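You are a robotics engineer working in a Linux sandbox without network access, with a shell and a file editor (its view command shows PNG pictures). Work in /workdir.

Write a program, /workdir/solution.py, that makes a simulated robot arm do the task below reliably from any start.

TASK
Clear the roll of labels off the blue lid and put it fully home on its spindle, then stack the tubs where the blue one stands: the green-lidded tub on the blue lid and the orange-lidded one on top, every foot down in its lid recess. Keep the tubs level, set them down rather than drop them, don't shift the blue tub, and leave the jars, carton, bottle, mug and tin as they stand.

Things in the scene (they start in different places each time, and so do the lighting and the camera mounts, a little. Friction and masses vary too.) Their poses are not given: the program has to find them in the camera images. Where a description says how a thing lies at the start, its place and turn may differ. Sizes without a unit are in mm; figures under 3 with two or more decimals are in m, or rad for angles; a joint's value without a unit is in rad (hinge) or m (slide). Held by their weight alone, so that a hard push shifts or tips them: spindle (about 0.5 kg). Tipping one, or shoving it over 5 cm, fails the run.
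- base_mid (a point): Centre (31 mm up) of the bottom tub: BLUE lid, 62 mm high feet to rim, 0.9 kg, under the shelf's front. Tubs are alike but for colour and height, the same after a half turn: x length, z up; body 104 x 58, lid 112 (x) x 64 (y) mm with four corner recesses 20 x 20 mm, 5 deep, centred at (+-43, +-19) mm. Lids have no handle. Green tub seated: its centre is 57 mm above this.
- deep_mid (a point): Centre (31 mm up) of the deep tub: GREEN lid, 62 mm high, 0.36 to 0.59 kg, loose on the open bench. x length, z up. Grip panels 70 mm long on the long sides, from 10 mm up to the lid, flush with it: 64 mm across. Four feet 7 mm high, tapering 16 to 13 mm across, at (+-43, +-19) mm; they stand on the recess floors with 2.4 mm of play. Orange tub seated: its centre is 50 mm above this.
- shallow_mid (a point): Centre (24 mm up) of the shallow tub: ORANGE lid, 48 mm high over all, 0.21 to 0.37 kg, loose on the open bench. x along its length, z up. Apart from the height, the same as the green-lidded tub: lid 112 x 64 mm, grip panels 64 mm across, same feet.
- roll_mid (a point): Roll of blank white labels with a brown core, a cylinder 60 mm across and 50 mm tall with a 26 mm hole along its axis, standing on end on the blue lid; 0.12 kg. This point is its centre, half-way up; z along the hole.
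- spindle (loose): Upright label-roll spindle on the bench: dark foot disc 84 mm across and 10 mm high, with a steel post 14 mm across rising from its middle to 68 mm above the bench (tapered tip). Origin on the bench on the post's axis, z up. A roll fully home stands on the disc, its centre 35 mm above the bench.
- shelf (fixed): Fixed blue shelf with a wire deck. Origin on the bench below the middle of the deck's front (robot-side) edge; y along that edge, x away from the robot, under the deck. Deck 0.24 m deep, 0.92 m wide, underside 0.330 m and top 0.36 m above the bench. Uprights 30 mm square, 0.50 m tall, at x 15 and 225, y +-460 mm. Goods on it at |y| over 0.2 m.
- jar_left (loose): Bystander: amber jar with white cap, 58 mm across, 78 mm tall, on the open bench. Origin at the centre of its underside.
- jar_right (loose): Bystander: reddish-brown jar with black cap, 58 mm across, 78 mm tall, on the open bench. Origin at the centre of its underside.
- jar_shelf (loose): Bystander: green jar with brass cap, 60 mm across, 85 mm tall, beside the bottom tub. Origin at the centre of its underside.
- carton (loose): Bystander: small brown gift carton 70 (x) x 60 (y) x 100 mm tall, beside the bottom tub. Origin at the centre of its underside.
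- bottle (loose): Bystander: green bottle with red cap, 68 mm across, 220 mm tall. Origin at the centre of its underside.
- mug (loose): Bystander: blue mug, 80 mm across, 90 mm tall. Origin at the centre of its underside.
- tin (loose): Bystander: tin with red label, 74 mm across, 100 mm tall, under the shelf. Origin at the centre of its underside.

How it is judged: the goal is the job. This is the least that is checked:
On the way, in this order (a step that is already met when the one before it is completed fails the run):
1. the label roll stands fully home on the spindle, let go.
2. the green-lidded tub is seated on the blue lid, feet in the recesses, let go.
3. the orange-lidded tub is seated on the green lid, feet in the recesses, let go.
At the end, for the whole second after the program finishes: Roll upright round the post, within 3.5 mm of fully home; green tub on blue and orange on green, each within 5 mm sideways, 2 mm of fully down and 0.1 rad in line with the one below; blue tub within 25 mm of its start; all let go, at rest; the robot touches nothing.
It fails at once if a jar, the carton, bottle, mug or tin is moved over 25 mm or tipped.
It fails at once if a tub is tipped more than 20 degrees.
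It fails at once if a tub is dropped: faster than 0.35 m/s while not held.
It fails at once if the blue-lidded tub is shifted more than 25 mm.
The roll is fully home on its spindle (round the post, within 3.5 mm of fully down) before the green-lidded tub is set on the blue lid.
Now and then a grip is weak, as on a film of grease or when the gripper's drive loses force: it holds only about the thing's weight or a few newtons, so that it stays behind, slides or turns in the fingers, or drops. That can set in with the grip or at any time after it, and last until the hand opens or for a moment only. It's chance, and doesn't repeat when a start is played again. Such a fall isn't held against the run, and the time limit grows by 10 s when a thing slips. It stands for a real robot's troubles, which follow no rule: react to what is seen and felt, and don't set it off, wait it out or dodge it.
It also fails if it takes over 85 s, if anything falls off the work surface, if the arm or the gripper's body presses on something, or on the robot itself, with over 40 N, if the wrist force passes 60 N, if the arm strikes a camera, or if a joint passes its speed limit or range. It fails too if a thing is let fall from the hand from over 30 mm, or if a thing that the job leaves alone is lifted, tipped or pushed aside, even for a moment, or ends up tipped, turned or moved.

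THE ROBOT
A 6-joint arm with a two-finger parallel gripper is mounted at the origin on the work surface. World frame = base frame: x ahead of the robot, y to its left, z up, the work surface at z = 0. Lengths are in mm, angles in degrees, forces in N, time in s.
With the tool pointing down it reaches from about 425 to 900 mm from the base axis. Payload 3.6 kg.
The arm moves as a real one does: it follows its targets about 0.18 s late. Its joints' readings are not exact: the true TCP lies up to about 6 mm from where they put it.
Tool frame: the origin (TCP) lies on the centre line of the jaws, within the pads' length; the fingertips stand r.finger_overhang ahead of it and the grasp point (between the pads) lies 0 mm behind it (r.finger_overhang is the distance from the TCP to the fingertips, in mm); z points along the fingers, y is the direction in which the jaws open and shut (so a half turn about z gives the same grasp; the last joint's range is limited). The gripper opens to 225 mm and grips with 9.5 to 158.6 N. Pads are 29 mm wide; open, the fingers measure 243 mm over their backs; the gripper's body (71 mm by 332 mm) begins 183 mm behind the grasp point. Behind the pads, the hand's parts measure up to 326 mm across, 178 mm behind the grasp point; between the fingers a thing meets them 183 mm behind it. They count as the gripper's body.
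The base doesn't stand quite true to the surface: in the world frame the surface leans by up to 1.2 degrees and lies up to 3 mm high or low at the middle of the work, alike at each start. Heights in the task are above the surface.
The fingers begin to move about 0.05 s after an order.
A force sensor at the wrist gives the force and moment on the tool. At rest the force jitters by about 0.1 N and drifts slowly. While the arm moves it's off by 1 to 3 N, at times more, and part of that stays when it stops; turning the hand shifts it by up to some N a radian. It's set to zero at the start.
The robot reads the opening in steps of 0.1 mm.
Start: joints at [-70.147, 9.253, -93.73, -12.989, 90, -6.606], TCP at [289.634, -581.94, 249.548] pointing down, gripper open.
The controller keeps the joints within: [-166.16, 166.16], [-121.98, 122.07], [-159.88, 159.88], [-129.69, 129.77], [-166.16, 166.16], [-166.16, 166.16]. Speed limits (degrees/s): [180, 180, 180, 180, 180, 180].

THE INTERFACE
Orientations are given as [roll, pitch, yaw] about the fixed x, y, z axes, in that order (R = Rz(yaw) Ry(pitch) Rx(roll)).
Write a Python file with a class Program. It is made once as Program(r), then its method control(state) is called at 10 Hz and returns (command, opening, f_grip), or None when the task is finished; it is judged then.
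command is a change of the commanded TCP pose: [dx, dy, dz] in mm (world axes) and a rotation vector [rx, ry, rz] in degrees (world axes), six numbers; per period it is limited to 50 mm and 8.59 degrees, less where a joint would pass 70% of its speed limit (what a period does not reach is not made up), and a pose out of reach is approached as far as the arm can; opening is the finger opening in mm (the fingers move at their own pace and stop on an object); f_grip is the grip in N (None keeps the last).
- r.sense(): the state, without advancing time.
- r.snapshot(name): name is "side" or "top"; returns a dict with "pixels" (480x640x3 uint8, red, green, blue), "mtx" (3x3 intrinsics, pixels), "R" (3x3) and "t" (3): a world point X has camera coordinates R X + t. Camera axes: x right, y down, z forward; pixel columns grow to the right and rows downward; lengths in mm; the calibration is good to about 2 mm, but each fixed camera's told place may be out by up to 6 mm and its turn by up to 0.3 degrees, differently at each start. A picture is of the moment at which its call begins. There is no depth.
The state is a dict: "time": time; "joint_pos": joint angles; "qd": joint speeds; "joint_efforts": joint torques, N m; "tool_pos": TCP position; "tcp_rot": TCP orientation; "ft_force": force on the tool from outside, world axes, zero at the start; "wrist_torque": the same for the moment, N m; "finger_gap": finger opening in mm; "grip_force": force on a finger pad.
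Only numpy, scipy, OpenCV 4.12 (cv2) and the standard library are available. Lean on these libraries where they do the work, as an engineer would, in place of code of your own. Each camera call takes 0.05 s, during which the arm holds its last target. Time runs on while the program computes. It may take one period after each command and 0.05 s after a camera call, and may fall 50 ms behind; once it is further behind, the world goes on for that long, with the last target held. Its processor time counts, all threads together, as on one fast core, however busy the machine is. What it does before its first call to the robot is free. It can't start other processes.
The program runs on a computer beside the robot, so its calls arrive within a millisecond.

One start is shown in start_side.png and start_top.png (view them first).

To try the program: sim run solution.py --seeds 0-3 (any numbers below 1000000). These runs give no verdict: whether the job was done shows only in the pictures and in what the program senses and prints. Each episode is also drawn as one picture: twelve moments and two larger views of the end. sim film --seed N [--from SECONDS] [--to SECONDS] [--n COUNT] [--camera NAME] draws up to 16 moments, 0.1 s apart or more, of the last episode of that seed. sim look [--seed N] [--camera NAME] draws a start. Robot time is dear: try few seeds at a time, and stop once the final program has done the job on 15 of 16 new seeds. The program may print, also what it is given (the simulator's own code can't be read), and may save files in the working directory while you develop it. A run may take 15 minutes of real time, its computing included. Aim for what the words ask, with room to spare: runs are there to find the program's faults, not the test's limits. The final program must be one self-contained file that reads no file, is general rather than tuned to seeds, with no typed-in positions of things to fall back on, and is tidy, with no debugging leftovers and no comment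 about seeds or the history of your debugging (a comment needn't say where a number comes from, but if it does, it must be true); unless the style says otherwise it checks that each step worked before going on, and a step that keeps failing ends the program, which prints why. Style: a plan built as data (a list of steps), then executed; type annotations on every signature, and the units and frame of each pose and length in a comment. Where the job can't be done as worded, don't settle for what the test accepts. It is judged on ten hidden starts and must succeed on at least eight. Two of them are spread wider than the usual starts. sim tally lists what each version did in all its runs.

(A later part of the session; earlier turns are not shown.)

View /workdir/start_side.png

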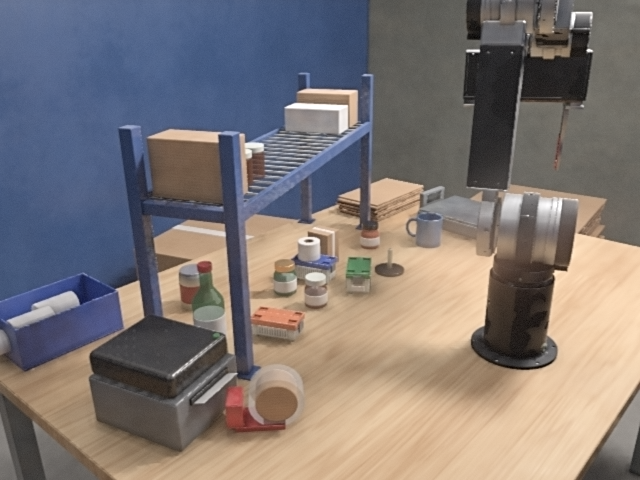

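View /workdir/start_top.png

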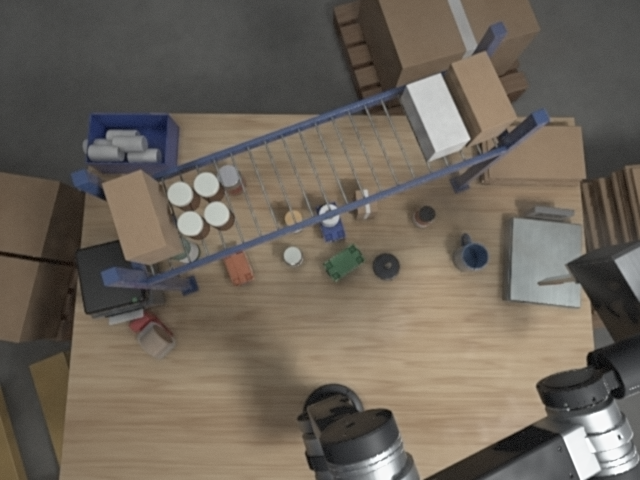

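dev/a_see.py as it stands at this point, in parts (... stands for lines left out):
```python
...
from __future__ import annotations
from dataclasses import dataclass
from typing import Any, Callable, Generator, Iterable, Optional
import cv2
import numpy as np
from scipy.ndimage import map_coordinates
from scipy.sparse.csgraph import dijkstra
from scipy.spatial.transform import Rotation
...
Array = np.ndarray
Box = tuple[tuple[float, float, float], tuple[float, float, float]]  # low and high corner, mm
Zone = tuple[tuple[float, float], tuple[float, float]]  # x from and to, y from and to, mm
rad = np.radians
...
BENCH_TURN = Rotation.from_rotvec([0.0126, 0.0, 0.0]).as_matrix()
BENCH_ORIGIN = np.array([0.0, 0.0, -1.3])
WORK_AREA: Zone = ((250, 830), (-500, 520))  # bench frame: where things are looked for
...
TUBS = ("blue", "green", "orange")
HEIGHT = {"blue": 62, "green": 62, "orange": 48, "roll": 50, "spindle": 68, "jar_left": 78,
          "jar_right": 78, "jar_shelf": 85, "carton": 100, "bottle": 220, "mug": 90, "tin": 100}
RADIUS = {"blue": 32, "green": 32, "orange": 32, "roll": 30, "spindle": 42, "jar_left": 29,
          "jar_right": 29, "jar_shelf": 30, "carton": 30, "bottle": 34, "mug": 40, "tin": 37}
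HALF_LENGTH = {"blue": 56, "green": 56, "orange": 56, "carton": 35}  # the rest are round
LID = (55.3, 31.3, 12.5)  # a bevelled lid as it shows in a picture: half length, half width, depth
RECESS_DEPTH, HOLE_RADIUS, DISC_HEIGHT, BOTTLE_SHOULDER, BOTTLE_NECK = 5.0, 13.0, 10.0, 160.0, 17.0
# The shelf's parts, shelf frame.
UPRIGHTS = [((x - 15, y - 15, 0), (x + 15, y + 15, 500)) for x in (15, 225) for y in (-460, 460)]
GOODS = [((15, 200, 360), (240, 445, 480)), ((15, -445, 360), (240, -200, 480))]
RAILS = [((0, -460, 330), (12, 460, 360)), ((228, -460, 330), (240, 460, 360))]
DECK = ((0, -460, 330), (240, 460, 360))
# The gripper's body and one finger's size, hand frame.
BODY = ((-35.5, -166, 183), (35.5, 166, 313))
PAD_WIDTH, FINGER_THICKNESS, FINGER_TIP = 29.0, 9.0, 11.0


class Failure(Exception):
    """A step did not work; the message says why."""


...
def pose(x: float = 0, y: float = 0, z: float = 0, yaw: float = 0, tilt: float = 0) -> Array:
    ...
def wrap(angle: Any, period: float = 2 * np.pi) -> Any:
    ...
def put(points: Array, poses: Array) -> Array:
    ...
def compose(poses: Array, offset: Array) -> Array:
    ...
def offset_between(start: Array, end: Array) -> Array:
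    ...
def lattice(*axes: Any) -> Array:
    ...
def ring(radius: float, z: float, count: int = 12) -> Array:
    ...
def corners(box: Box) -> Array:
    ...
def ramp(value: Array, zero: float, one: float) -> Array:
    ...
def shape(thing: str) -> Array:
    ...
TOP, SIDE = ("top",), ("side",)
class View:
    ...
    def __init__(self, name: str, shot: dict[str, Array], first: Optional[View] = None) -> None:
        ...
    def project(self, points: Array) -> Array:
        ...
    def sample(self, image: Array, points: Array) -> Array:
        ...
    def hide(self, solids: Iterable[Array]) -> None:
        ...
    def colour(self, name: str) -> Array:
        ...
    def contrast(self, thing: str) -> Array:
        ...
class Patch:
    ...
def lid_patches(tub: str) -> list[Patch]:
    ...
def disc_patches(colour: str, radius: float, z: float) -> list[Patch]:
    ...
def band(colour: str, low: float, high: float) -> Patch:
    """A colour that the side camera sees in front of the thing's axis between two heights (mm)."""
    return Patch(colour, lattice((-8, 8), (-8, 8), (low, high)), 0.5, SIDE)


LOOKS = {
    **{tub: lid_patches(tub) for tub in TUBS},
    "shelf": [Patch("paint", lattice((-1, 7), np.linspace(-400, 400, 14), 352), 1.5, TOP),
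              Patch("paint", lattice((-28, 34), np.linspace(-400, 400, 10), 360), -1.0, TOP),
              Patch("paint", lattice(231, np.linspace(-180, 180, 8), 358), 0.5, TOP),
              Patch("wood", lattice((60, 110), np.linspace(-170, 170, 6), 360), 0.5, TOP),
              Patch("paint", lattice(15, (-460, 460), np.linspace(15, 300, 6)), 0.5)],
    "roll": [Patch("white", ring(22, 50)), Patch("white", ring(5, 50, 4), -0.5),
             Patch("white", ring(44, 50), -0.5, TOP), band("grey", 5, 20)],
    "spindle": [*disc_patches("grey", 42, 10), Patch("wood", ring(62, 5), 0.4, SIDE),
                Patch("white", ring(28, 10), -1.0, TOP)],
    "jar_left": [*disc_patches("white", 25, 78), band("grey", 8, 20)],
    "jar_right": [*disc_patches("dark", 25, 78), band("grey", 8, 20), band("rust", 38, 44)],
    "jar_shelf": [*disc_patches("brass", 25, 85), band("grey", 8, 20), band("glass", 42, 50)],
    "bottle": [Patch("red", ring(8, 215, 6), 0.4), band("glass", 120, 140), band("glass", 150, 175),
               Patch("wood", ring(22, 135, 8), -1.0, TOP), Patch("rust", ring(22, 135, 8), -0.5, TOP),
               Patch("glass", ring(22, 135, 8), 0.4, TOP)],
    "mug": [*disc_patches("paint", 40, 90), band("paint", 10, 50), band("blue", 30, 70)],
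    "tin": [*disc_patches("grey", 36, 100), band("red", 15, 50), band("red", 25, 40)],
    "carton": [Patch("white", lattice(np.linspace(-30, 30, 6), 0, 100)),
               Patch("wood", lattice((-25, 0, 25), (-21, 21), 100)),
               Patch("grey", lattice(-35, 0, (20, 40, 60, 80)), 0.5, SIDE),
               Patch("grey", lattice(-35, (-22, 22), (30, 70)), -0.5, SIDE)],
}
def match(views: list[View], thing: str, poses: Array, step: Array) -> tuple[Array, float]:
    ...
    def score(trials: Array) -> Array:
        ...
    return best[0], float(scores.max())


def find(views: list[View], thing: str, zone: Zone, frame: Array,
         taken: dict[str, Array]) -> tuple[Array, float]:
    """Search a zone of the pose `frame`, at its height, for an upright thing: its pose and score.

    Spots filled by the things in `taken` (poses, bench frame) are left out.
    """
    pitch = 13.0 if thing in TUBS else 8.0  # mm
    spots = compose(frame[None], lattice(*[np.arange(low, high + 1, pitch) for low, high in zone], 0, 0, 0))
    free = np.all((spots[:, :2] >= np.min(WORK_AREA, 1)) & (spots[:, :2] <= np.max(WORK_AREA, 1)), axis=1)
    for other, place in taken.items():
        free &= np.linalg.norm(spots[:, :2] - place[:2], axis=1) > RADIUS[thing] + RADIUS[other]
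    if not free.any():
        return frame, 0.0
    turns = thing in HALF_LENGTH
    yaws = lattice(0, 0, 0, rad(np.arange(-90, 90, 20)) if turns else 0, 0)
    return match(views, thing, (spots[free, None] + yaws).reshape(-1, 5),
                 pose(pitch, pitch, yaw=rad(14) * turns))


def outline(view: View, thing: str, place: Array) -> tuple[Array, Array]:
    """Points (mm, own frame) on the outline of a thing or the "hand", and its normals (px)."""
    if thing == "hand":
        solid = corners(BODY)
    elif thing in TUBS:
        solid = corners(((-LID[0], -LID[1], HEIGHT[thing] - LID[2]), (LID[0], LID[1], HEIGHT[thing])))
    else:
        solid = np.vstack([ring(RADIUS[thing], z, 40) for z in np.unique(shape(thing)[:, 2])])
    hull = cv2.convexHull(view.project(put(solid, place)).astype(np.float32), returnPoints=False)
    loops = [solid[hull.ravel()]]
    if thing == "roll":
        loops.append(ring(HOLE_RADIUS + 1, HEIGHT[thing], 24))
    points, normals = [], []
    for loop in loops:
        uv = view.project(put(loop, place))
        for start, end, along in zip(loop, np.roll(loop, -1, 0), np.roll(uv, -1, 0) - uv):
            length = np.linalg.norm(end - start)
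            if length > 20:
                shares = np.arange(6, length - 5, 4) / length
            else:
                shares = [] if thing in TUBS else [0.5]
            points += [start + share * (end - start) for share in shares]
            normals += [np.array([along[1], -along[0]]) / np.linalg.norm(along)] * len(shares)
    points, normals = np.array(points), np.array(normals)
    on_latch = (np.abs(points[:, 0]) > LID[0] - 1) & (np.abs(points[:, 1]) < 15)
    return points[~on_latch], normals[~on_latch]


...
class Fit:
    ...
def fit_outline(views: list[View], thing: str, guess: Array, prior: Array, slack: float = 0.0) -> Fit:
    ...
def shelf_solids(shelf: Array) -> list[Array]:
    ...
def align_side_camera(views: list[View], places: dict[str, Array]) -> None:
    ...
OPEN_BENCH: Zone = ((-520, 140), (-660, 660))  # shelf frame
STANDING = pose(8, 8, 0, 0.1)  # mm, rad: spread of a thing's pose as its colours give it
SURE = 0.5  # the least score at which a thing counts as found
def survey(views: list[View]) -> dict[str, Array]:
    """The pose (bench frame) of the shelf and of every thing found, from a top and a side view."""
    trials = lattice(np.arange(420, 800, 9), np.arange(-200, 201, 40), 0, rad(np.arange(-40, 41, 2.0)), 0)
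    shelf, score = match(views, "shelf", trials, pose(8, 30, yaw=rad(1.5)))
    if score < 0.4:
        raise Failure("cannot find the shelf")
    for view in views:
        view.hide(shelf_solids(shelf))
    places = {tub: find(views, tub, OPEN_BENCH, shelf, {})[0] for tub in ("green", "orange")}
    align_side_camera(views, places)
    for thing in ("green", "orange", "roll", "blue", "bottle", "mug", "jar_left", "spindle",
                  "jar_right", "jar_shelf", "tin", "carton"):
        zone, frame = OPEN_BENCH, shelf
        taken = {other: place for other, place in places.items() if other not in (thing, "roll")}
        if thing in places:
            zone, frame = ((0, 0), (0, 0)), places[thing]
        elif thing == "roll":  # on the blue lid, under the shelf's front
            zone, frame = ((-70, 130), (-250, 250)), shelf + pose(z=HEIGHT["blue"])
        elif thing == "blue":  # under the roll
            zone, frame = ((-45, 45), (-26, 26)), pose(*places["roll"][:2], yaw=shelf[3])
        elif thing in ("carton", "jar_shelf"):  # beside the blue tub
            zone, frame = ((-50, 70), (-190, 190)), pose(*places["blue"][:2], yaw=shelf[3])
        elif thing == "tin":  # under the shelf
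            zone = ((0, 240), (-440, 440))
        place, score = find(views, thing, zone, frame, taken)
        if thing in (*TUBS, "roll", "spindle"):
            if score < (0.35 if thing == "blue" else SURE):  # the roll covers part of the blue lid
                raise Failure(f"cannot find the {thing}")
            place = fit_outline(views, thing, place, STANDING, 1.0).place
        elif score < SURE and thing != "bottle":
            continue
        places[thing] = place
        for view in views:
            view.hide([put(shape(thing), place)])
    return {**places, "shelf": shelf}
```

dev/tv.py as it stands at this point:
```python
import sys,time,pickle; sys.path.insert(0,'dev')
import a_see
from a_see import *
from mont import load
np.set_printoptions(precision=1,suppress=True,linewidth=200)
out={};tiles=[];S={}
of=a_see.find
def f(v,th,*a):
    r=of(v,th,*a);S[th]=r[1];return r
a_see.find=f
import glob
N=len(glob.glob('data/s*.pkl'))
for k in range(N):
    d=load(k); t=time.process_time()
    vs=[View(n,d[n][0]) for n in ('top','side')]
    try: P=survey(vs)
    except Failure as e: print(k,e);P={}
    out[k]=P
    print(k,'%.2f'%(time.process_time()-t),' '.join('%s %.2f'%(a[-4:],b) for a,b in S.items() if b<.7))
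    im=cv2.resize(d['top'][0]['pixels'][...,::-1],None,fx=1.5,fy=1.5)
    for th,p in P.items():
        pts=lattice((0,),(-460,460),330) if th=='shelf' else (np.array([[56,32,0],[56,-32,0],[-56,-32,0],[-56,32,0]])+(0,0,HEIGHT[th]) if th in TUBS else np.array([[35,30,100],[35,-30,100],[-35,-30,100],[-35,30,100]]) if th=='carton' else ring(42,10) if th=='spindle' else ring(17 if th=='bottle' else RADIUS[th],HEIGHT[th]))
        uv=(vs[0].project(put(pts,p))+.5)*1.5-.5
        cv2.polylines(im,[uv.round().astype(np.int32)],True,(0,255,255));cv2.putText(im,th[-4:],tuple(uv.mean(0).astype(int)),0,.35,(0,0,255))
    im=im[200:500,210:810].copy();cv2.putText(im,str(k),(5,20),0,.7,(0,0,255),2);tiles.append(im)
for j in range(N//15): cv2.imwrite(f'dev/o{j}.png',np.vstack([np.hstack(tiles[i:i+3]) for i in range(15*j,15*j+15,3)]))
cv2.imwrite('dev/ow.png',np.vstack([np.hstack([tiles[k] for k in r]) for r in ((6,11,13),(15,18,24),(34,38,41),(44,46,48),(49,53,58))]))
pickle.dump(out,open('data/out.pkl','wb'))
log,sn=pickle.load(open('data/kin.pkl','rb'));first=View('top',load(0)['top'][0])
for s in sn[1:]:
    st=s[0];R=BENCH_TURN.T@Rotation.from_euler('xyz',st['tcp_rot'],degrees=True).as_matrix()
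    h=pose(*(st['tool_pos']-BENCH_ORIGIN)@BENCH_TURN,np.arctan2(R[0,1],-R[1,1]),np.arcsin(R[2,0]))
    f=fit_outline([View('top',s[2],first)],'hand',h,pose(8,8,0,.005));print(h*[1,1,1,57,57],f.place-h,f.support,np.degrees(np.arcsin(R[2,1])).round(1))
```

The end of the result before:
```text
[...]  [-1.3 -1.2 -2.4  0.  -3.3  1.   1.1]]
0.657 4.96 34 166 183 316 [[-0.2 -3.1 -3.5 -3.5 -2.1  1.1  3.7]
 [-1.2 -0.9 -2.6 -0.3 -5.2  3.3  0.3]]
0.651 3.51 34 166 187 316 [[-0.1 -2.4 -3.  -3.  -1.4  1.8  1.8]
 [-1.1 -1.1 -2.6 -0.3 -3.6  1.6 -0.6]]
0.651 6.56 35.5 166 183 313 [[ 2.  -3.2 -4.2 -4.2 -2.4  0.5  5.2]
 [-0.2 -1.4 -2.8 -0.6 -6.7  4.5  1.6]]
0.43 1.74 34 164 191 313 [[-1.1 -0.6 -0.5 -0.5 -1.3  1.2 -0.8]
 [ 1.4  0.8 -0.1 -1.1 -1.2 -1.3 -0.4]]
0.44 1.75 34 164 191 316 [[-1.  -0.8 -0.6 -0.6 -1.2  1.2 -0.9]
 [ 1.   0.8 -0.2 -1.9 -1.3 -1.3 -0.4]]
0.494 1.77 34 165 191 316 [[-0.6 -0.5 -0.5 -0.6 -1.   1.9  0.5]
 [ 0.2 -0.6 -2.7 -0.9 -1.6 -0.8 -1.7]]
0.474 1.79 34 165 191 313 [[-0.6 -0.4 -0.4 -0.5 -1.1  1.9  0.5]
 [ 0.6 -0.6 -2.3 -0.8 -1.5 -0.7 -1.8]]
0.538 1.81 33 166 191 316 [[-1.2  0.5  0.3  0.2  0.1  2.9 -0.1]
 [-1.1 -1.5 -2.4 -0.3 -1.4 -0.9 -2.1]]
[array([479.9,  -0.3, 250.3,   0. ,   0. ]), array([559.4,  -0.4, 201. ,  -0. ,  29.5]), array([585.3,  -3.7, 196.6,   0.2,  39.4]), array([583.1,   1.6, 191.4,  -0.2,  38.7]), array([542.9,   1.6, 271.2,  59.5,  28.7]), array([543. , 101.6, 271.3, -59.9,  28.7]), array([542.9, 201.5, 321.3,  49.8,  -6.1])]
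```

```bash
cd /workdir; python3 - <<'E'
s=open('dev/a_see.py').read()
s=s.replace('''# The gripper's body and one finger's size, hand frame.
BODY = ((-35.5, -166, 183), (35.5, 166, 313))
''','''# The gripper's body with its finger carriages, its dark casing alone, and a finger; hand frame.
BODY = ((-35.5, -166, 178), (35.5, 166, 316))
CASING = ((-35.5, -166, 191), (35.5, 166, 316))
''').replace('solid = corners(BODY)','solid = corners(CASING)')
s=s.replace('''              Patch("paint", lattice(15, (-460, 460), np.linspace(15, 300, 6)), 0.5)],''','''              Patch("paint", lattice((5, 25), (-468, -452, 452, 468), (3, 100, 200, 290)), 0.5),
              Patch("wood", lattice(-8, (-418, 418), (0, 60, 120)), 0.3, TOP)],''')
s=s.replace('''        if thing in places:
            zone''','''        taken |= {"jar_left": shelf, "jar_right": shelf} if False else {}
        if thing in places:
            zone''').replace('''        taken |= {"jar_left": shelf, "jar_right": shelf} if False else {}\n''','')
s=s.replace('''    for thing in ("green", "orange", "roll", "blue", "bottle",''','''    feet = [(compose(shelf, pose(15, y)), 30.0) for y in (-460, 460)]
    for thing in ("green", "orange", "roll", "blue", "bottle",''')
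s=s.replace('''taken = {other: place for other, place in places.items() if other not in (thing, "roll")}''','''taken = feet + [(place, RADIUS[other]) for other, place in places.items()
                        if other not in (thing, "roll")]''')
s=s.replace('taken: dict[str, Array]) -> tuple[Array, float]:','taken: Iterable[tuple[Array, float]] = ()) -> tuple[Array, float]:').replace('Spots filled by the things in `taken` (poses, bench frame) are left out.','Spots that overlap one of `taken` (pose, radius in mm) are left out.')
s=s.replace('for other, place in taken.items():','for place, radius in taken:').replace('RADIUS[thing] + RADIUS[other]','RADIUS[thing] + radius').replace('OPEN_BENCH, shelf, {})','OPEN_BENCH, shelf)')
s=s.replace('zone, frame = ((0, 0), (0, 0)), places[thing]','zone, frame, taken = ((0, 0), (0, 0)), places[thing], []')
open('dev/a_see.py','w').write(s)
E
cat > dev/b_plan.py <<'E'


# ==================================================================================== planning
# The arm's link lengths (mm), fitted to its joint and TCP readings, and its joint ranges (rad).
SHOULDER_Z, UPPER_ARM, FOREARM, WRIST_SIDE, WRIST_LINK, TOOL = 279.9, 429.4, 344.54, 74.79, 240.9, 376.78
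JOINT_RANGE = rad([166.1, 121.9, 159.8, 129.6, 166.1, 166.1])
LINK_RADII = np.array([40.0] * 3 + [44.0] * 4 + [60.0] * 3 + [52.0] * 3 + [85.0])  # mm, see solve_arm

# Heights above the bench and distances, mm.
CARRY_Z = 112.0  # of a carried thing's underside: over every bystander but the bottle
EMPTY_Z = 130.0  # of the empty fingertips while the hand travels
BODY_Z = 115.0  # the least for the gripper's body and the wrist
GRIP_Z = {"roll": 33.0, "green": 34.0, "orange": 28.0}  # of the TCP above the thing's underside
MIN_CLEARANCE, GOOD_CLEARANCE = 10.0, 30.0
TILTS = rad(np.arange(-40, 56, 5.0))
NO_WAY = 1e3  # the cost of what cannot be done; other costs are roughly seconds


def world_pose(hands: Array) -> tuple[Array, Array]:
    """TCP positions (mm) and tool rotation matrices, world frame, of hand poses (N, 5)."""
    axes = put(np.diag([1.0, -1.0, -1.0]), hands * (0, 0, 0, 1, 1))
    return hands[:, :3] @ BENCH_TURN.T + BENCH_ORIGIN, BENCH_TURN @ axes.transpose(0, 2, 1)


def solve_arm(hands: Array) -> tuple[Array, Array]:
    """Joint angles (N, 6; rad) for hand poses (N, 5), and centres (mm, bench) of balls on the links.

    Out of reach, the elbow's angle is given as pi, which is beyond its range.
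    """
    tcp, turn = world_pose(hands)
    ahead, up = turn[:, :, 2], np.array([0.0, 0.0, 1.0])
    wrist = tcp - TOOL * ahead
    distance = np.maximum(np.hypot(wrist[:, 0], wrist[:, 1]), WRIST_SIDE + 1)
    q1 = np.arctan2(wrist[:, 1], wrist[:, 0]) - np.arcsin(WRIST_SIDE / distance)
    out = np.column_stack([np.cos(q1), np.sin(q1), 0 * q1])
    left = np.cross(up, out)
    q5 = np.arccos(np.clip(-(ahead * left).sum(1), -1, 1))
    pitch = np.arctan2(-ahead[:, 2], (ahead * out).sum(1))
    link = np.sin(pitch)[:, None] * out + np.cos(pitch)[:, None] * up
    knuckle = wrist - WRIST_LINK * link
    r, h = (knuckle * out).sum(1), knuckle[:, 2] - SHOULDER_Z
    cosine = (r * r + h * h - UPPER_ARM ** 2 - FOREARM ** 2) / (2 * UPPER_ARM * FOREARM)
    bend = np.where((np.abs(cosine) < 0.95) & (r > 150), np.arccos(cosine.clip(-1, 1)), np.pi)
    q2 = np.arctan2(r, h) - np.arctan2(FOREARM * np.sin(bend), UPPER_ARM + FOREARM * np.cos(bend))
    q6 = np.arctan2((turn[:, :, 0] * np.cross(ahead, link)).sum(1), (turn[:, :, 0] * link).sum(1))
    elbow = UPPER_ARM * np.sin(q2)[:, None] * out + (SHOULDER_Z + UPPER_ARM * np.cos(q2))[:, None] * up
    forearm_end = knuckle - WRIST_SIDE * left
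    balls = ([wrist + s * ahead for s in (-35, 0, 40)] + [wrist - s * link for s in (50, 95, 140, 185)]
             + [knuckle - s * left for s in (15, 65, 115)]
             + [forearm_end + s * (elbow - forearm_end) for s in (0.25, 0.5, 0.75)] + [elbow + 35 * left])
    joints = np.column_stack([q1, q2, -bend, wrap(pitch - q2 - bend), q5, q6])
    return joints, (np.stack(balls, axis=1) - BENCH_ORIGIN) @ BENCH_TURN


def joint_margin(joints: Array) -> Array:
    """How far (degrees) each arm posture (N, 6; rad) is from a joint's limit or a straight wrist."""
    return np.degrees(np.minimum((JOINT_RANGE - np.abs(joints)).min(1), rad(65) - np.abs(joints[:, 4] - np.pi / 2)))


def finger_boxes(opening: float) -> list[Box]:
    """The two fingers (mm, hand frame) at this opening (mm)."""
    return [((-PAD_WIDTH / 2, y, -FINGER_TIP), (PAD_WIDTH / 2, y + FINGER_THICKNESS, BODY[0][2]))
            for y in (opening / 2, -opening / 2 - FINGER_THICKNESS)]


def arm_solids(hand: Array, opening: float) -> list[Array]:
    """Corners (mm, bench) of convex solids that cover the hand and the links near it."""
    balls = solve_arm(hand[None])[1][0]
    globe = np.vstack([ring(1, 0), ring(0.7, 0.7, 8), ring(0.7, -0.7, 8), [(0, 0, 1), (0, 0, -1)]])
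    links = [np.vstack([balls[k] + LINK_RADII[k] * globe for k in ends]) for ends in ((0, 2), (3, 6), (7, 9), (10, 13))]
    return links + [put(corners(box), hand) for box in (BODY, *finger_boxes(opening))]


def block(place: Array, box: Box, radius: float = 0.0) -> Array:
    """An upright obstacle, mm and rad, bench: centre x y z, yaw, half sizes x y z, radius round them."""
    centre = compose(place, pose(*np.mean(box, axis=0)))
    return np.r_[centre[:4], np.ptp(box, axis=0) / 2, radius]


def thing_blocks(thing: str, place: Array) -> list[Array]:
    """The obstacles that stand for a thing at a pose."""
    radius, top = RADIUS[thing], HEIGHT[thing]
    if thing in HALF_LENGTH:
        return [block(place, ((-HALF_LENGTH[thing], -radius, 0), (HALF_LENGTH[thing], radius, top)))]
    cylinders = {"bottle": [(radius, BOTTLE_SHOULDER), (BOTTLE_NECK, top)],
                 "spindle": [(radius, DISC_HEIGHT), (7, top)]}.get(thing, [(radius, top)])
    return [block(place, ((0, 0, 0), (0, 0, z)), r) for r, z in cylinders]


def distance_to(blocks: Array, points: Array) -> Array:
    """Signed distance (mm) from each bench point (..., 3) to the nearest of the obstacles."""
    px, py, pz = np.moveaxis(points, -1, 0).astype(np.float32, order="C")
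    nearest = np.full(px.shape, 1e3, np.float32)
    for x, y, z, yaw, half_x, half_y, half_z, radius in blocks.tolist():
        c, s, dx, dy = float(np.cos(yaw)), float(np.sin(yaw)), px - x, py - y
        u, v = np.abs(c * dx + s * dy) - half_x, np.abs(c * dy - s * dx) - half_y
        level = np.sqrt(np.maximum(u, 0) ** 2 + np.maximum(v, 0) ** 2) - radius
        upright = np.abs(pz - z) - half_z
        outside = np.sqrt(np.maximum(level, 0) ** 2 + np.maximum(upright, 0) ** 2)
        nearest = np.minimum(nearest, outside + np.minimum(np.maximum(level, upright), 0))
    return nearest


BODY_POINTS = np.unique(np.vstack([  # mm, hand frame: the body's edges and the middle of its underside
    lattice((-35.5, 35.5), (-166, 166), np.linspace(178, 316, 11)),
    lattice(np.linspace(-35.5, 35.5, 6), (-166, 166), (178, 316)),
    lattice((-35.5, 0, 35.5), np.linspace(-166, 166, 15), 178),
    lattice((-35.5, 35.5), np.linspace(-166, 166, 9), (247, 316))]), axis=0)


def finger_points(opening: float) -> Array:
    """Points (mm, hand frame) on the backs of the fingers at this opening (mm)."""
    back = opening / 2 + FINGER_THICKNESS
    return lattice((-PAD_WIDTH / 2, PAD_WIDTH / 2), (-back, back), (-FINGER_TIP, 10, 32, 55, 80, 110, 145))


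def travel_time(start: Array, end: Array) -> Array:
    """Roughly how long (s) the hand takes between poses."""
    change = np.abs(end - start)
    return np.maximum(np.linalg.norm(change[..., :3], axis=-1) / 320, change[..., 3:].max(-1) / rad(65))


def lifted(hands: Array, thing: str) -> Array:
    """Hand poses that hold the thing, raised straight up to carrying height, and by 14 mm at least."""
    raised = hands.copy()
    raised[..., 2] = np.maximum(hands[..., 2] + RECESS_DEPTH + 9, CARRY_Z + GRIP_Z[thing])
    return raised


def backed_off(hands: Array, thing: str) -> Array:
    """Hand poses that grip the thing, drawn back along the fingers until these are clear above it."""
    rise = np.maximum(EMPTY_Z - hands[..., 2], HEIGHT[thing] - GRIP_Z[thing] + 14) + 18
    offset = np.zeros(hands.shape)
    offset[..., 0], offset[..., 2] = -rise * np.tan(hands[..., 4]), rise
    return compose(hands, offset)


@dataclass(frozen=True)
class Leg:
    """One carry of a thing: the hand poses (bench frame) that grip it and that let it go."""
    grip: Array
    release: Array


class Planner:
    """Chooses grips and routes for moving one thing among the others."""

    def __init__(self, places: dict[str, Array], thing: str, eyes: list[Array]) -> None:
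        """`places` are the poses of all things, `eyes` the cameras' centres (mm); bench frame."""
        self.places, self.thing, self.eyes = places, thing, eyes
        shelf = places["shelf"]
        margins = [((0, y, 0), (900, y + 500, 170)) for y in (530, -1030)]  # equipment at the bench's ends
        self.tall = np.array([block(shelf, box) for box in (DECK, *UPRIGHTS[:2], *GOODS)]
                             + thing_blocks("bottle", places["bottle"]) + [block(pose(), box) for box in margins])
        self.base = np.array([block(pose(), ((0, 0, 0), (0, 0, 720)), 135)])
        self.low = {name: thing_blocks(name, place) for name, place in places.items() if name != "shelf"}

    def things(self, *but: str) -> Array:
        """The obstacles that stand for all loose things but the named ones."""
        return np.array([part for name, parts in self.low.items() if name not in but for part in parts])

    def room(self, hands: Array) -> tuple[Array, Array]:
        """For each hand pose: the clearance (mm) of body and arm, and the joints' margin (degrees)."""
        joints, balls = solve_arm(hands)
        margin, clearance = joint_margin(joints), np.full(len(hands), -NO_WAY)
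        ok = margin > 0
        body, balls = put(BODY_POINTS, hands[ok]), balls[ok]
        lowest = np.minimum(body[..., 2].min(1), (balls[..., 2] - LINK_RADII).min(1))
        clearance[ok] = np.min([distance_to(np.vstack([self.tall, self.base]), body).min(1),
                                (distance_to(self.tall, balls) - LINK_RADII).min(1),
                                lowest - BODY_Z + GOOD_CLEARANCE], axis=0)
        return clearance, margin

    def finger_room(self, hands: Array, opening: float, *but: str) -> Array:
        """The clearance (mm) of the fingers, at each hand pose, from all things but the named ones."""
        return distance_to(self.things(self.thing, *but), put(finger_points(opening), hands)).min(-1)

    def sight(self, hands: Array) -> Array:
        """The share of the held thing's top that the gripper's body leaves in the cameras' sight."""
        top = ring(22, HEIGHT[self.thing] - GRIP_Z[self.thing], 6) + hands[:, None, :3]
        body = np.array([block(pose(), BODY), block(pose(), ((0, 0, 316), (0, 0, 440)), 42)])
        axes = put(np.eye(3), hands * (0, 0, 0, 1, 1))
        shares = []
        for eye in self.eyes:
            ray = (eye - top) / np.linalg.norm(eye - top, axis=-1, keepdims=True)
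            line = (top - hands[:, None, :3])[:, :, None] + ray[:, :, None] * np.arange(150, 480, 30)[:, None]
            shares.append((distance_to(body, np.einsum("nij,nabj->nabi", axes, line)).min(-1) > 5).mean(-1))
        return np.average(shares, axis=0, weights=(3, 1))

    def grip_cost(self, hands: Array, *but: str) -> Array:
        """The cost of gripping or releasing the thing at each hand pose, coming and going included."""
        cost = np.abs(hands[:, 4])
        tightest, alive = np.full(len(hands), NO_WAY), np.arange(len(hands))
        for phase in (hands, lifted(hands, self.thing), backed_off(hands, self.thing),
                      (hands + lifted(hands, self.thing)) / 2):
            clearance, margin = self.room(phase[alive])
            tightest[alive] = np.min([tightest[alive], clearance, MIN_CLEARANCE + 3 * (margin - 3)], axis=0)
            alive = alive[tightest[alive] >= MIN_CLEARANCE]
        cost += np.where(tightest < MIN_CLEARANCE, NO_WAY, 6 * ramp(tightest, GOOD_CLEARANCE, MIN_CLEARANCE) ** 2)
        fingers = self.finger_room(hands[alive], 2 * RADIUS[self.thing] + 16, *but)
        cost[alive] += 0.5 * np.maximum(12 - fingers, 0) + 1.5 * np.maximum(4 - fingers, 0)
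        return cost

    def grips(self, place: Array, yaws: Array) -> Array:
        """Hand poses (tilts, yaws, 5) that hold the thing standing at `place`; yaws in rad."""
        spot = place[:3] + (0, 0, GRIP_Z[self.thing])
        return lattice(*spot, wrap(yaws), TILTS).reshape(len(yaws), -1, 5).transpose(1, 0, 2)

    def legs(self, hand: Array, goal: Array, target: str) -> list[Leg]:
        """The cheapest way to bring the thing to the pose `goal` on `target`, from the pose `hand`.

        If no one tilt of the hand suits both ends, the thing is set down on the way and gripped anew.
        """
        place = self.places[self.thing]
        turns = rad(np.arange(0, 360, 15)) if self.thing == "roll" else np.array([0, np.pi])
        grips, releases = self.grips(place, place[3] + turns), self.grips(goal, goal[3] + turns)
        below = ("blue", "green") if place[2] > 30 else ("spindle",) if self.thing == "roll" else ()
        first = self.grip_cost(grips.reshape(-1, 5), *below).reshape(grips.shape[:2])
        last = self.grip_cost(releases.reshape(-1, 5), target).reshape(releases.shape[:2])
        first += travel_time(hand, grips)
        last[last < NO_WAY] += 5 * (1 - self.sight(lifted(releases[last < NO_WAY], self.thing)))
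        if self.thing == "roll" and place[2] > 30:  # the fingers belong beside the blue tub's long sides
            first += 8 * np.maximum(np.abs(wrap(grips[..., 3] - self.places["blue"][3], np.pi)) - rad(12), 0)
        direct = first[:, :, None] + last[:, None] + travel_time(grips[:, :, None], releases[:, None])
        tilt, i, j = np.unravel_index(np.argmin(direct), direct.shape)
        best, cost = [Leg(grips[tilt, i], releases[tilt, j])], direct.min()
        regrip = 5.0  # s
        if max(first.min(), last.min()) < NO_WAY and cost > first.min() + last.min() + regrip + 2:
            staged, staged_cost = self.staged_legs(grips.reshape(-1, 5), first.ravel(),
                                                   releases.reshape(-1, 5), last.ravel())
            if staged_cost + regrip < cost:
                best, cost = staged, staged_cost
        if cost >= NO_WAY:
            raise Failure(f"no grip on the {self.thing} is within reach and clear of the shelf")
        return best

    def free_spots(self) -> Array:
        """Positions (x, y; mm, bench) where the thing can stand at any turn, well clear of the rest."""
        spots = lattice(np.arange(280, 620, 35), np.arange(-420, 421, 50), 5)
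        need = np.hypot(HALF_LENGTH.get(self.thing, 40), RADIUS[self.thing]) + 35
        return spots[distance_to(np.vstack([self.things(self.thing), self.tall]), spots) > need, :2]

    def staged_legs(self, grips: Array, first: Array, releases: Array, last: Array) -> tuple[list[Leg], float]:
        """Two legs that meet at a free spot, and their cost, given the costs of the end poses."""
        stops = np.array([pose(*spot, GRIP_Z[self.thing], yaw) for spot in self.free_spots()
                          for yaw in rad(np.arange(-120, 121, 20))])
        i, j = np.argsort(first)[:4], np.argsort(last)[:3]
        before = stops[:, None] + grips[i] * (0, 0, 0, 0, 1)
        after = stops[:, None] + releases[j] * (0, 0, 0, 0, 1)
        cost = ((first[i] + travel_time(grips[i], before))[:, :, None] + travel_time(before[:, :, None], after[:, None])
                + (last[j] + travel_time(after, releases[j]))[:, None])
        reachable = [(joint_margin(solve_arm(hands.reshape(-1, 5))[0]) > 4).reshape(hands.shape[:2])
                     for hands in (before, after)]
        cost[~(reachable[0][:, :, None] & reachable[1][:, None])] = NO_WAY
        best, best_cost = [], NO_WAY
        for batch in np.array_split(np.argsort(cost.min((1, 2))), len(stops) // 60 + 1):
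            if cost[batch].min() + 1.5 >= best_cost:
                break
            down, up = [self.grip_cost(hands[batch].reshape(-1, 5)).reshape(len(batch), -1) for hands in (before, after)]
            total = cost[batch] + down[:, :, None] + up[:, None]
            k, a, b = np.unravel_index(np.argmin(total), total.shape)
            if total.min() < best_cost:
                best = [Leg(grips[i[a]], before[batch[k], a]), Leg(after[batch[k], b], releases[j[b]])]
                best_cost = total.min()
        return best, best_cost

    def travel_room(self, hands: Array, opening: float, loaded: bool) -> Array:
        """One figure (mm) for how freely the hand, and what it holds, passes through each pose."""
        clearance, margin = self.room(hands)
        points, others = put(finger_points(opening), hands), self.things()
        if loaded:
            half, width = HALF_LENGTH.get(self.thing, RADIUS[self.thing]), RADIUS[self.thing]
            held = lattice(np.linspace(-half, half, 5), (-width, 0, width), (0, HEIGHT[self.thing]))
            points = np.hstack([points, put(held, hands * (1, 1, 1, 1, 0) - pose(z=GRIP_Z[self.thing]))])
            others = self.things(self.thing)
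        others = others[others[:, 2] + others[:, 6] > 95]
        return np.min([clearance, MIN_CLEARANCE + 3 * (margin - 3), distance_to(others, points).min(1) + 14,
                       distance_to(np.vstack([self.tall, self.base]), points).min(1)], axis=0)

    def route(self, start: Array, end: Array, opening: float, loaded: bool) -> list[Array]:
        """Hand poses to pass through in straight lines from `start` up to `end` (a lazy roadmap)."""
        need = min(20.0, self.travel_room(np.array([start, end]), opening, loaded).min() - 2)

        def passable(a: Array, b: Array) -> bool:
            line = np.linspace(a, b, 3 + int(24 * travel_time(a, b)))
            return bool(self.travel_room(line, opening, loaded).min() >= need)

        if passable(start, end):
            return [end]
        rng = np.random.default_rng(0)
        along = start + np.clip(rng.uniform(-0.3, 1.3, (700, 5)), 0, 1) * (end - start)
        vias = along + rng.normal(0, 1, (700, 5)) * rng.uniform(0.2, 1, (700, 1)) * pose(110, 90, 60, 0.5, 0.25 * (not loaded))
        vias[:, 2] = np.maximum(vias[:, 2], min(start[2], end[2]))
        vias = vias[self.travel_room(vias, opening, loaded) > need + 3][:200]
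        nodes = np.vstack([start, end, vias])
        times = travel_time(nodes[:, None], nodes[None])
        costs, checked = times + 0.1 * times ** 2 + 0.35, set()
        costs[0, 1] = costs[1, 0] = np.inf
        while len(checked) < 900:
            previous = dijkstra(costs, indices=1, return_predecessors=True)[1]
            if previous[0] < 0:
                break
            path = [0]
            while path[-1] != 1:
                path.append(int(previous[path[-1]]))
            for a, b in zip(path, path[1:]):
                if (a, b) not in checked:
                    checked.add((a, b))
                    if not passable(nodes[a], nodes[b]):
                        costs[a, b] = costs[b, a] = np.inf
                        break
            else:
                return list(nodes[path[1:]])
        raise Failure("no clear route for the hand")
E
cat > dev/tp.py <<'E'
import sys,time,pickle,numpy as np
src=open('dev/a_see.py').read()+open('dev/b_plan.py').read()
open('dev/ab.py','w').write(src); sys.path.insert(0,'dev')
from ab import *
np.set_printoptions(precision=0,suppress=True,linewidth=200)
o=pickle.load(open('data/out.pkl','rb'));D=pose(1,1,1,57.3,57.3)
eyes=[np.array([350,40,1300.]),np.array([-455,1155,730.])]
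h0=pose(289.6,-578,258,rad(-63.5),0);print(np.degrees(solve_arm(h0[None])[0]))
for k,P in o.items():
    if len(sys.argv)>1 and str(k) not in sys.argv: continue
    P=dict(P);h=h0;s='';t=time.process_time();T=0
    try:
      for th,tg,dz in (('roll','spindle',10),('green','blue',57),('orange','green',57)):
        pl=Planner(P,th,eyes);goal=P[tg]+pose(z=dz);L=pl.legs(h,goal,tg)
        R=pl.route(h,backed_off(L[0].grip,th),90,False);n=[len(R)];T+=sum(travel_time(a,b)+.35 for a,b in zip([h]+R,R))
        for l in L:
            a=lifted(l.grip,th);R=pl.route(a,lifted(l.release,th),64,True);n.append(len(R));T+=sum(travel_time(a,b)+.35 for a,b in zip([a]+R,R))
        ends=np.array([L[0].grip,L[-1].release]);c=np.minimum(pl.room(lifted(ends,th))[0],pl.room(ends)[0])
        s+=f' |{th[0]} {"R" if len(L)>1 else " "} {L[0].grip[3:]*57.3}{L[-1].release[3:]*57.3} c{c} f{pl.finger_room(ends[:1],80,"blue")} s{pl.sight(lifted(ends[1:],th))*10} {n}'
        h=backed_off(L[-1].release,th);P[th]=goal
    except Failure as e: s+=' FAIL '+th+' '+str(e)
    print(k,'%.1f %.0f'%(time.process_time()-t,T),s)
E
export OMP_NUM_THREADS=1 OPENBLAS_NUM_THREADS=1; sed -i '/^log,sn/,$d' dev/tv.py; python3 dev/tv.py | grep -i cannot; python3 dev/tp.py
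```

```text
[[-70.  10. -93. -12.  90.  -7.]]
0 0.2 12  |r   [-3. 30.][-63.  30.] c[28. 45.] f[28.] s[10.] [1, 1] |g R [-2.  0.][ 5. 30.] c[127.  10.] f[17.] s[8.] [1, 1, 2] |o   [41. 35.][ 5. 35.] c[68. 20.] f[64.] s[10.] [2, 2]
1 0.1 12  |r   [ 2. 30.][-57.  30.] c[35. 36.] f[12.] s[10.] [1, 1] |g R [42.  0.][ 1. 30.] c[55. 32.] f[55.] s[9.] [1, 1, 1] |o   [-38.  25.][ 1. 25.] c[46. 14.] f[57.] s[6.] [1, 1]
2 0.1 8  |r   [-2. 30.][-63.  30.] c[37. 38.] f[36.] s[10.] [1, 1] |g R [14.  5.][-16.  35.] c[38. 14.] f[49.] s[10.] [1, 1, 1] FAIL orange no grip on the orange is within reach and clear of the shelf
3 0.0 3  |r   [ 2. 25.][-12.  25.] c[36. 41.] f[35.] s[9.] [1, 1] FAIL green no grip on the green is within reach and clear of the shelf
4 0.0 3  |r   [ 0. 30.][31. 30.] c[34. 94.] f[30.] s[10.] [1, 1] FAIL green no grip on the green is within reach and clear of the shelf
5 0.1 5  |r   [-2. 30.][88. 30.] c[20. 36.] f[24.] s[8.] [1, 2] FAIL green no grip on the green is within reach and clear of the shelf
6 0.2 13  |r   [ 0. 30.][75. 30.] c[19. 20.] f[39.] s[10.] [1, 2] |g R [-7.  0.][-7. 30.] c[50. 15.] f[49.] s[9.] [1, 1, 1] |o R [-47.  15.][-7. 35.] c[21. 24.] f[63.] s[10.] [1, 1, 2]
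7 0.1 9  |r   [ 2. 30.][-58.  30.] c[35. 37.] f[29.] s[10.] [1, 1] |g R [-33.   0.][-4. 30.] c[84. 16.] f[67.] s[9.] [2, 1, 1] FAIL orange no grip on the orange is within reach and clear of the shelf
8 0.0 4  |r   [-1. 30.][44. 30.] c[29. 45.] f[35.] s[10.] [1, 1] FAIL green no grip on the green is within reach and clear of the shelf
9 0.3 15  |r   [ 2. 25.][ 2. 25.] c[26. 19.] f[27.] s[10.] [1, 1] |g R [-74.  25.][11. 35.] c[11. 21.] f[33.] s[10.] [2, 1, 2] |o R [-31.   0.][11. 35.] c[49. 15.] f[83.] s[10.] [1, 1, 2]
10 0.3 14  |r   [-3. 30.][72. 30.] c[27. 23.] f[31.] s[10.] [1, 2] |g   [57. 30.][-12.  30.] c[34. 15.] f[65.] s[9.] [1, 2] |o R [-19. -10.][-12.  35.] c[30. 25.] f[45.] s[10.] [1, 1, 2]
11 0.3 3  FAIL roll no clear route for the hand
12 0.0 3  |r   [-4. 30.][-47.  30.] c[31. 35.] f[32.] s[10.] [1, 1] FAIL green no grip on the green is within reach and clear of the shelf
13 1.8 4  |r   [-7. 25.][23. 25.] c[13. 35.] f[32.] s[8.] [2, 1] FAIL green no clear route for the hand
14 0.2 12  |r   [ 1. 30.][92. 30.] c[29. 56.] f[45.] s[9.] [1, 1] |g   [91. 35.][10. 35.] c[18. 28.] f[9.] s[10.] [1, 2] |o R [-48.  10.][10. 35.] c[31. 23.] f[85.] s[10.] [1, 1, 2]
15 0.1 5  |r R [ 2. 25.][2. 0.] c[18. 40.] f[43.] s[2.] [1, 1, 1] FAIL green no grip on the green is within reach and clear of the shelf
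16 0.7 14  |r   [-1. 25.][28. 25.] c[29. 52.] f[39.] s[10.] [1, 1] |g R [-106.    0.][ 9. 35.] c[28. 22.] f[92.] s[10.] [2, 1, 2] |o R [-42.   0.][ 9. 40.] c[84. 31.] f[51.] s[10.] [1, 1, 3]
17 1.0 13  |r   [-1. 30.][29. 30.] c[33. 46.] f[23.] s[10.] [1, 1] |g   [-44.  30.][ 4. 30.] c[10. 24.] f[35.] s[9.] [3, 1] |o R [-15.   0.][ 4. 35.] c[121.  36.] f[16.] s[10.] [1, 1, 2]
18 0.3 5  |r   [-17.  25.][-33.  25.] c[25. 15.] f[35.] s[10.] [3, 1] FAIL green no grip on the green is within reach and clear of the shelf
19 0.2 11  |r   [-5. 30.][-33.  30.] c[22. 52.] f[33.] s[10.] [1, 1] |g R [4. 0.][ 2. 30.] c[70. 18.] f[62.] s[9.] [1, 1, 1] |o R [3. 0.][ 2. 35.] c[118.  29.] f[21.] s[10.] [1, 1, 2]
20 0.1 11  |r   [ 1. 30.][16. 30.] c[30. 11.] f[10.] s[9.] [1, 1] |g R [41.  5.][16. 35.] c[29. 11.] f[72.] s[10.] [1, 1, 1] |o   [75. 40.][16. 40.] c[57. 21.] f[42.] s[10.] [1, 2]
21 0.1 12  |r   [-0. 35.][-48.  35.] c[30. 27.] f[30.] s[10.] [1, 1] |g R [-47.   0.][-12.  35.] c[88. 23.] f[22.] s[10.] [1, 1, 1] |o R [-19.   0.][-12.  40.] c[105.  32.] f[36.] s[10.] [1, 1, 2]
22 0.1 8  |r   [-1. 25.][ 1. 25.] c[28. 22.] f[34.] s[10.] [1, 1] |g   [-27.  30.][10. 30.] c[26. 13.] f[13.] s[9.] [2, 1] FAIL orange no grip on the orange is within reach and clear of the shelf
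23 0.0 4  |r   [-4. 30.][43. 30.] c[23. 42.] f[33.] s[10.] [1, 1] FAIL green no grip on the green is within reach and clear of the shelf
24 0.1 4  |r   [ 0. 30.][75. 30.] c[26. 49.] f[32.] s[10.] [1, 1] FAIL green no grip on the green is within reach and clear of the shelf
25 0.1 9  |r   [-0. 25.][44. 25.] c[38. 38.] f[46.] s[5.] [1, 1] |g R [35. 10.][14. 35.] c[33. 24.] f[126.] s[10.] [2, 1, 1] FAIL orange no grip on the orange is within reach and clear of the shelf
26 0.1 12  |r   [-0. 30.][-1. 30.] c[30. 30.] f[47.] s[10.] [1, 1] |g R [-48.   5.][-9. 35.] c[30. 22.] f[38.] s[10.] [1, 1, 1] |o R [56. 20.][-9. 35.] c[30. 15.] f[61.] s[10.] [1, 1, 1]
27 0.0 4  |r   [ 2. 30.][-59.  30.] c[25. 19.] f[30.] s[10.] [1, 1] FAIL green no grip on the green is within reach and clear of the shelf
28 0.2 13  |r   [-2. 25.][-76.  25.] c[38. 42.] f[43.] s[10.] [1, 1] |g R [-6.  0.][-7. 30.] c[42. 26.] f[29.] s[9.] [2, 1, 1] |o   [75. 35.][-7. 35.] c[23. 38.] f[73.] s[10.] [1, 2]
29 0.2 14  |r   [-0. 35.][30. 35.] c[31. 36.] f[36.] s[10.] [1, 1] |g R [16. 10.][-7. 35.] c[33. 27.] f[51.] s[10.] [2, 1, 2] |o R [-38.   0.][-7. 35.] c[28. 22.] f[48.] s[10.] [1, 1, 2]
30 0.2 11  |r   [-1. 30.][-48.  30.] c[38. 86.] f[32.] s[10.] [1, 1] |g R [-31.  15.][13. 35.] c[53. 18.] f[17.] s[10.] [2, 1, 1] |o R [21.  0.][13. 35.] c[90. 12.] f[70.] s[10.] [1, 1, 1]
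31 0.0 4  |r   [ 1. 30.][15. 30.] c[31. 73.] f[36.] s[10.] [1, 1] FAIL green no grip on the green is within reach and clear of the shelf
32 0.0 4  |r   [-4. 30.][43. 30.] c[34. 83.] f[31.] s[10.] [1, 1] FAIL green no grip on the green is within reach and clear of the shelf
33 0.1 12  |r   [-2. 30.][59. 30.] c[23. 31.] f[39.] s[10.] [1, 1] |g   [91. 30.][ 4. 30.] c[48. 19.] f[21.] s[9.] [1, 1] |o R [-70.   0.][ 4. 35.] c[76. 30.] f[61.] s[10.] [1, 1, 2]
34 0.0 0  FAIL roll no grip on the roll is within reach and clear of the shelf
35 0.1 4  |r   [ 3. 30.][78. 30.] c[31. 37.] f[35.] s[10.] [1, 1] FAIL green no grip on the green is within reach and clear of the shelf
36 0.0 4  |r   [ 1. 30.][-76.  30.] c[36. 30.] f[34.] s[6.] [1, 1] FAIL green no grip on the green is within reach and clear of the shelf
37 0.1 4  |r   [ 2. 30.][75. 30.] c[23. 27.] f[97.] s[10.] [1, 1] FAIL green no grip on the green is within reach and clear of the shelf
38 0.6 5  |r   [-18.  25.][-62.  25.] c[29. 62.] f[27.] s[10.] [3, 1] FAIL green no grip on the green is within reach and clear of the shelf
39 0.2 13  |r   [ 1. 30.][29. 30.] c[17. 79.] f[22.] s[10.] [1, 1] |g R [20.  0.][-10.  30.] c[70. 11.] f[25.] s[9.] [1, 1, 2] |o R [40. 25.][-10.  35.] c[20. 20.] f[29.] s[10.] [1, 1, 2]
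40 0.1 8  |r   [-2. 30.][73. 30.] c[26. 42.] f[17.] s[10.] [1, 1] |g   [-11.  30.][-6. 30.] c[25. 21.] f[70.] s[9.] [2, 1] FAIL orange no grip on the orange is within reach and clear of the shelf
41 0.1 4  |r   [ 6. 25.][-8. 25.] c[15. 19.] f[36.] s[10.] [2, 1] FAIL green no grip on the green is within reach and clear of the shelf
42 0.9 12  |r   [-1. 30.][-59.  30.] c[49. 30.] f[0.] s[10.] [1, 1] |g R [85. 50.][11. 30.] c[10. 17.] f[29.] s[8.] [3, 1, 1] |o   [-54.  30.][11. 30.] c[16. 13.] f[67.] s[9.] [1, 1]
43 0.2 12  |r   [ 0. 30.][ 3. 30.] c[30. 38.] f[27.] s[10.] [1, 1] |g R [57.  0.][-4. 30.] c[36. 16.] f[81.] s[9.] [1, 1, 1] |o R [-14.  10.][-4. 35.] c[26. 26.] f[79.] s[10.] [1, 2, 2]
44 0.1 10  |r   [ 3. 30.][48. 30.] c[35. 94.] f[28.] s[10.] [1, 1] |g   [79. 30.][-4. 30.] c[36. 24.] f[64.] s[9.] [1, 1] |o R [-66.  10.][-4. 35.] c[27. 36.] f[96.] s[10.] [1, 1, 2]
45 0.0 4  |r   [ 1. 30.][46. 30.] c[24. 27.] f[28.] s[8.] [1, 1] FAIL green no grip on the green is within reach and clear of the shelf
46 0.0 0  FAIL roll no grip on the roll is within reach and clear of the shelf
47 0.0 4  |r   [-2. 30.][-2. 30.] c[25. 81.] f[42.] s[10.] [1, 1] FAIL green no grip on the green is within reach and clear of the shelf
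48 0.0 0  FAIL roll no grip on the roll is within reach and clear of the shelf
49 0.8 11  |r   [-14.  25.][-60.  25.] c[25. 27.] f[24.] s[10.] [3, 1] |g R [-27.   5.][-11.  25.] c[24. 14.] f[21.] s[8.] [2, 2, 2] FAIL orange no grip on the orange is within reach and clear of the shelf
50 0.0 4  |r   [-4. 25.][-20.  25.] c[14. 17.] f[35.] s[10.] [1, 1] FAIL green no grip on the green is within reach and clear of the shelf
51 0.2 12  |r   [-2. 30.][28. 30.] c[31. 32.] f[38.] s[10.] [1, 1] |g R [-106.    0.][ 6. 35.] c[73. 26.] f[77.] s[10.] [2, 1, 1] |o   [45. 35.][ 6. 35.] c[68. 21.] f[12.] s[10.] [2, 2]
52 0.0 4  |r   [-2. 30.][57. 30.] c[36. 94.] f[16.] s[10.] [1, 1] FAIL green no grip on the green is within reach and clear of the shelf
53 0.0 0  FAIL roll no grip on the roll is within reach and clear of the shelf
54 0.3 5  |r   [-11.  25.][-27.  25.] c[18. 23.] f[40.] s[10.] [3, 1] FAIL green no grip on the green is within reach and clear of the shelf
55 0.2 14  |r   [-1. 30.][-89.  30.] c[24. 31.] f[24.] s[10.] [1, 2] |g   [66. 30.][-10.  30.] c[45. 16.] f[22.] s[9.] [2, 1] |o R [-22.   0.][-10.  35.] c[121.  26.] f[94.] s[10.] [1, 1, 2]
56 0.1 8  |r   [ 1. 30.][60. 30.] c[37. 73.] f[38.] s[10.] [1, 1] |g R [43. 25.][ 5. 30.] c[21. 19.] f[70.] s[9.] [2, 1, 1] FAIL orange no grip on the orange is within reach and clear of the shelf
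57 0.0 3  |r   [ 2. 30.][16. 30.] c[26. 70.] f[30.] s[10.] [1, 1] FAIL green no grip on the green is within reach and clear of the shelf
58 0.0 3  |r   [14. 25.][58. 25.] c[35. 25.] f[29.] s[10.] [1, 1] FAIL green no grip on the green is within reach and clear of the shelf
59 0.0 4  |r   [-6. 30.][-99.  30.] c[19. 27.] f[46.] s[10.] [1, 1] FAIL green no grip on the green is within reach and clear of the shelf
```

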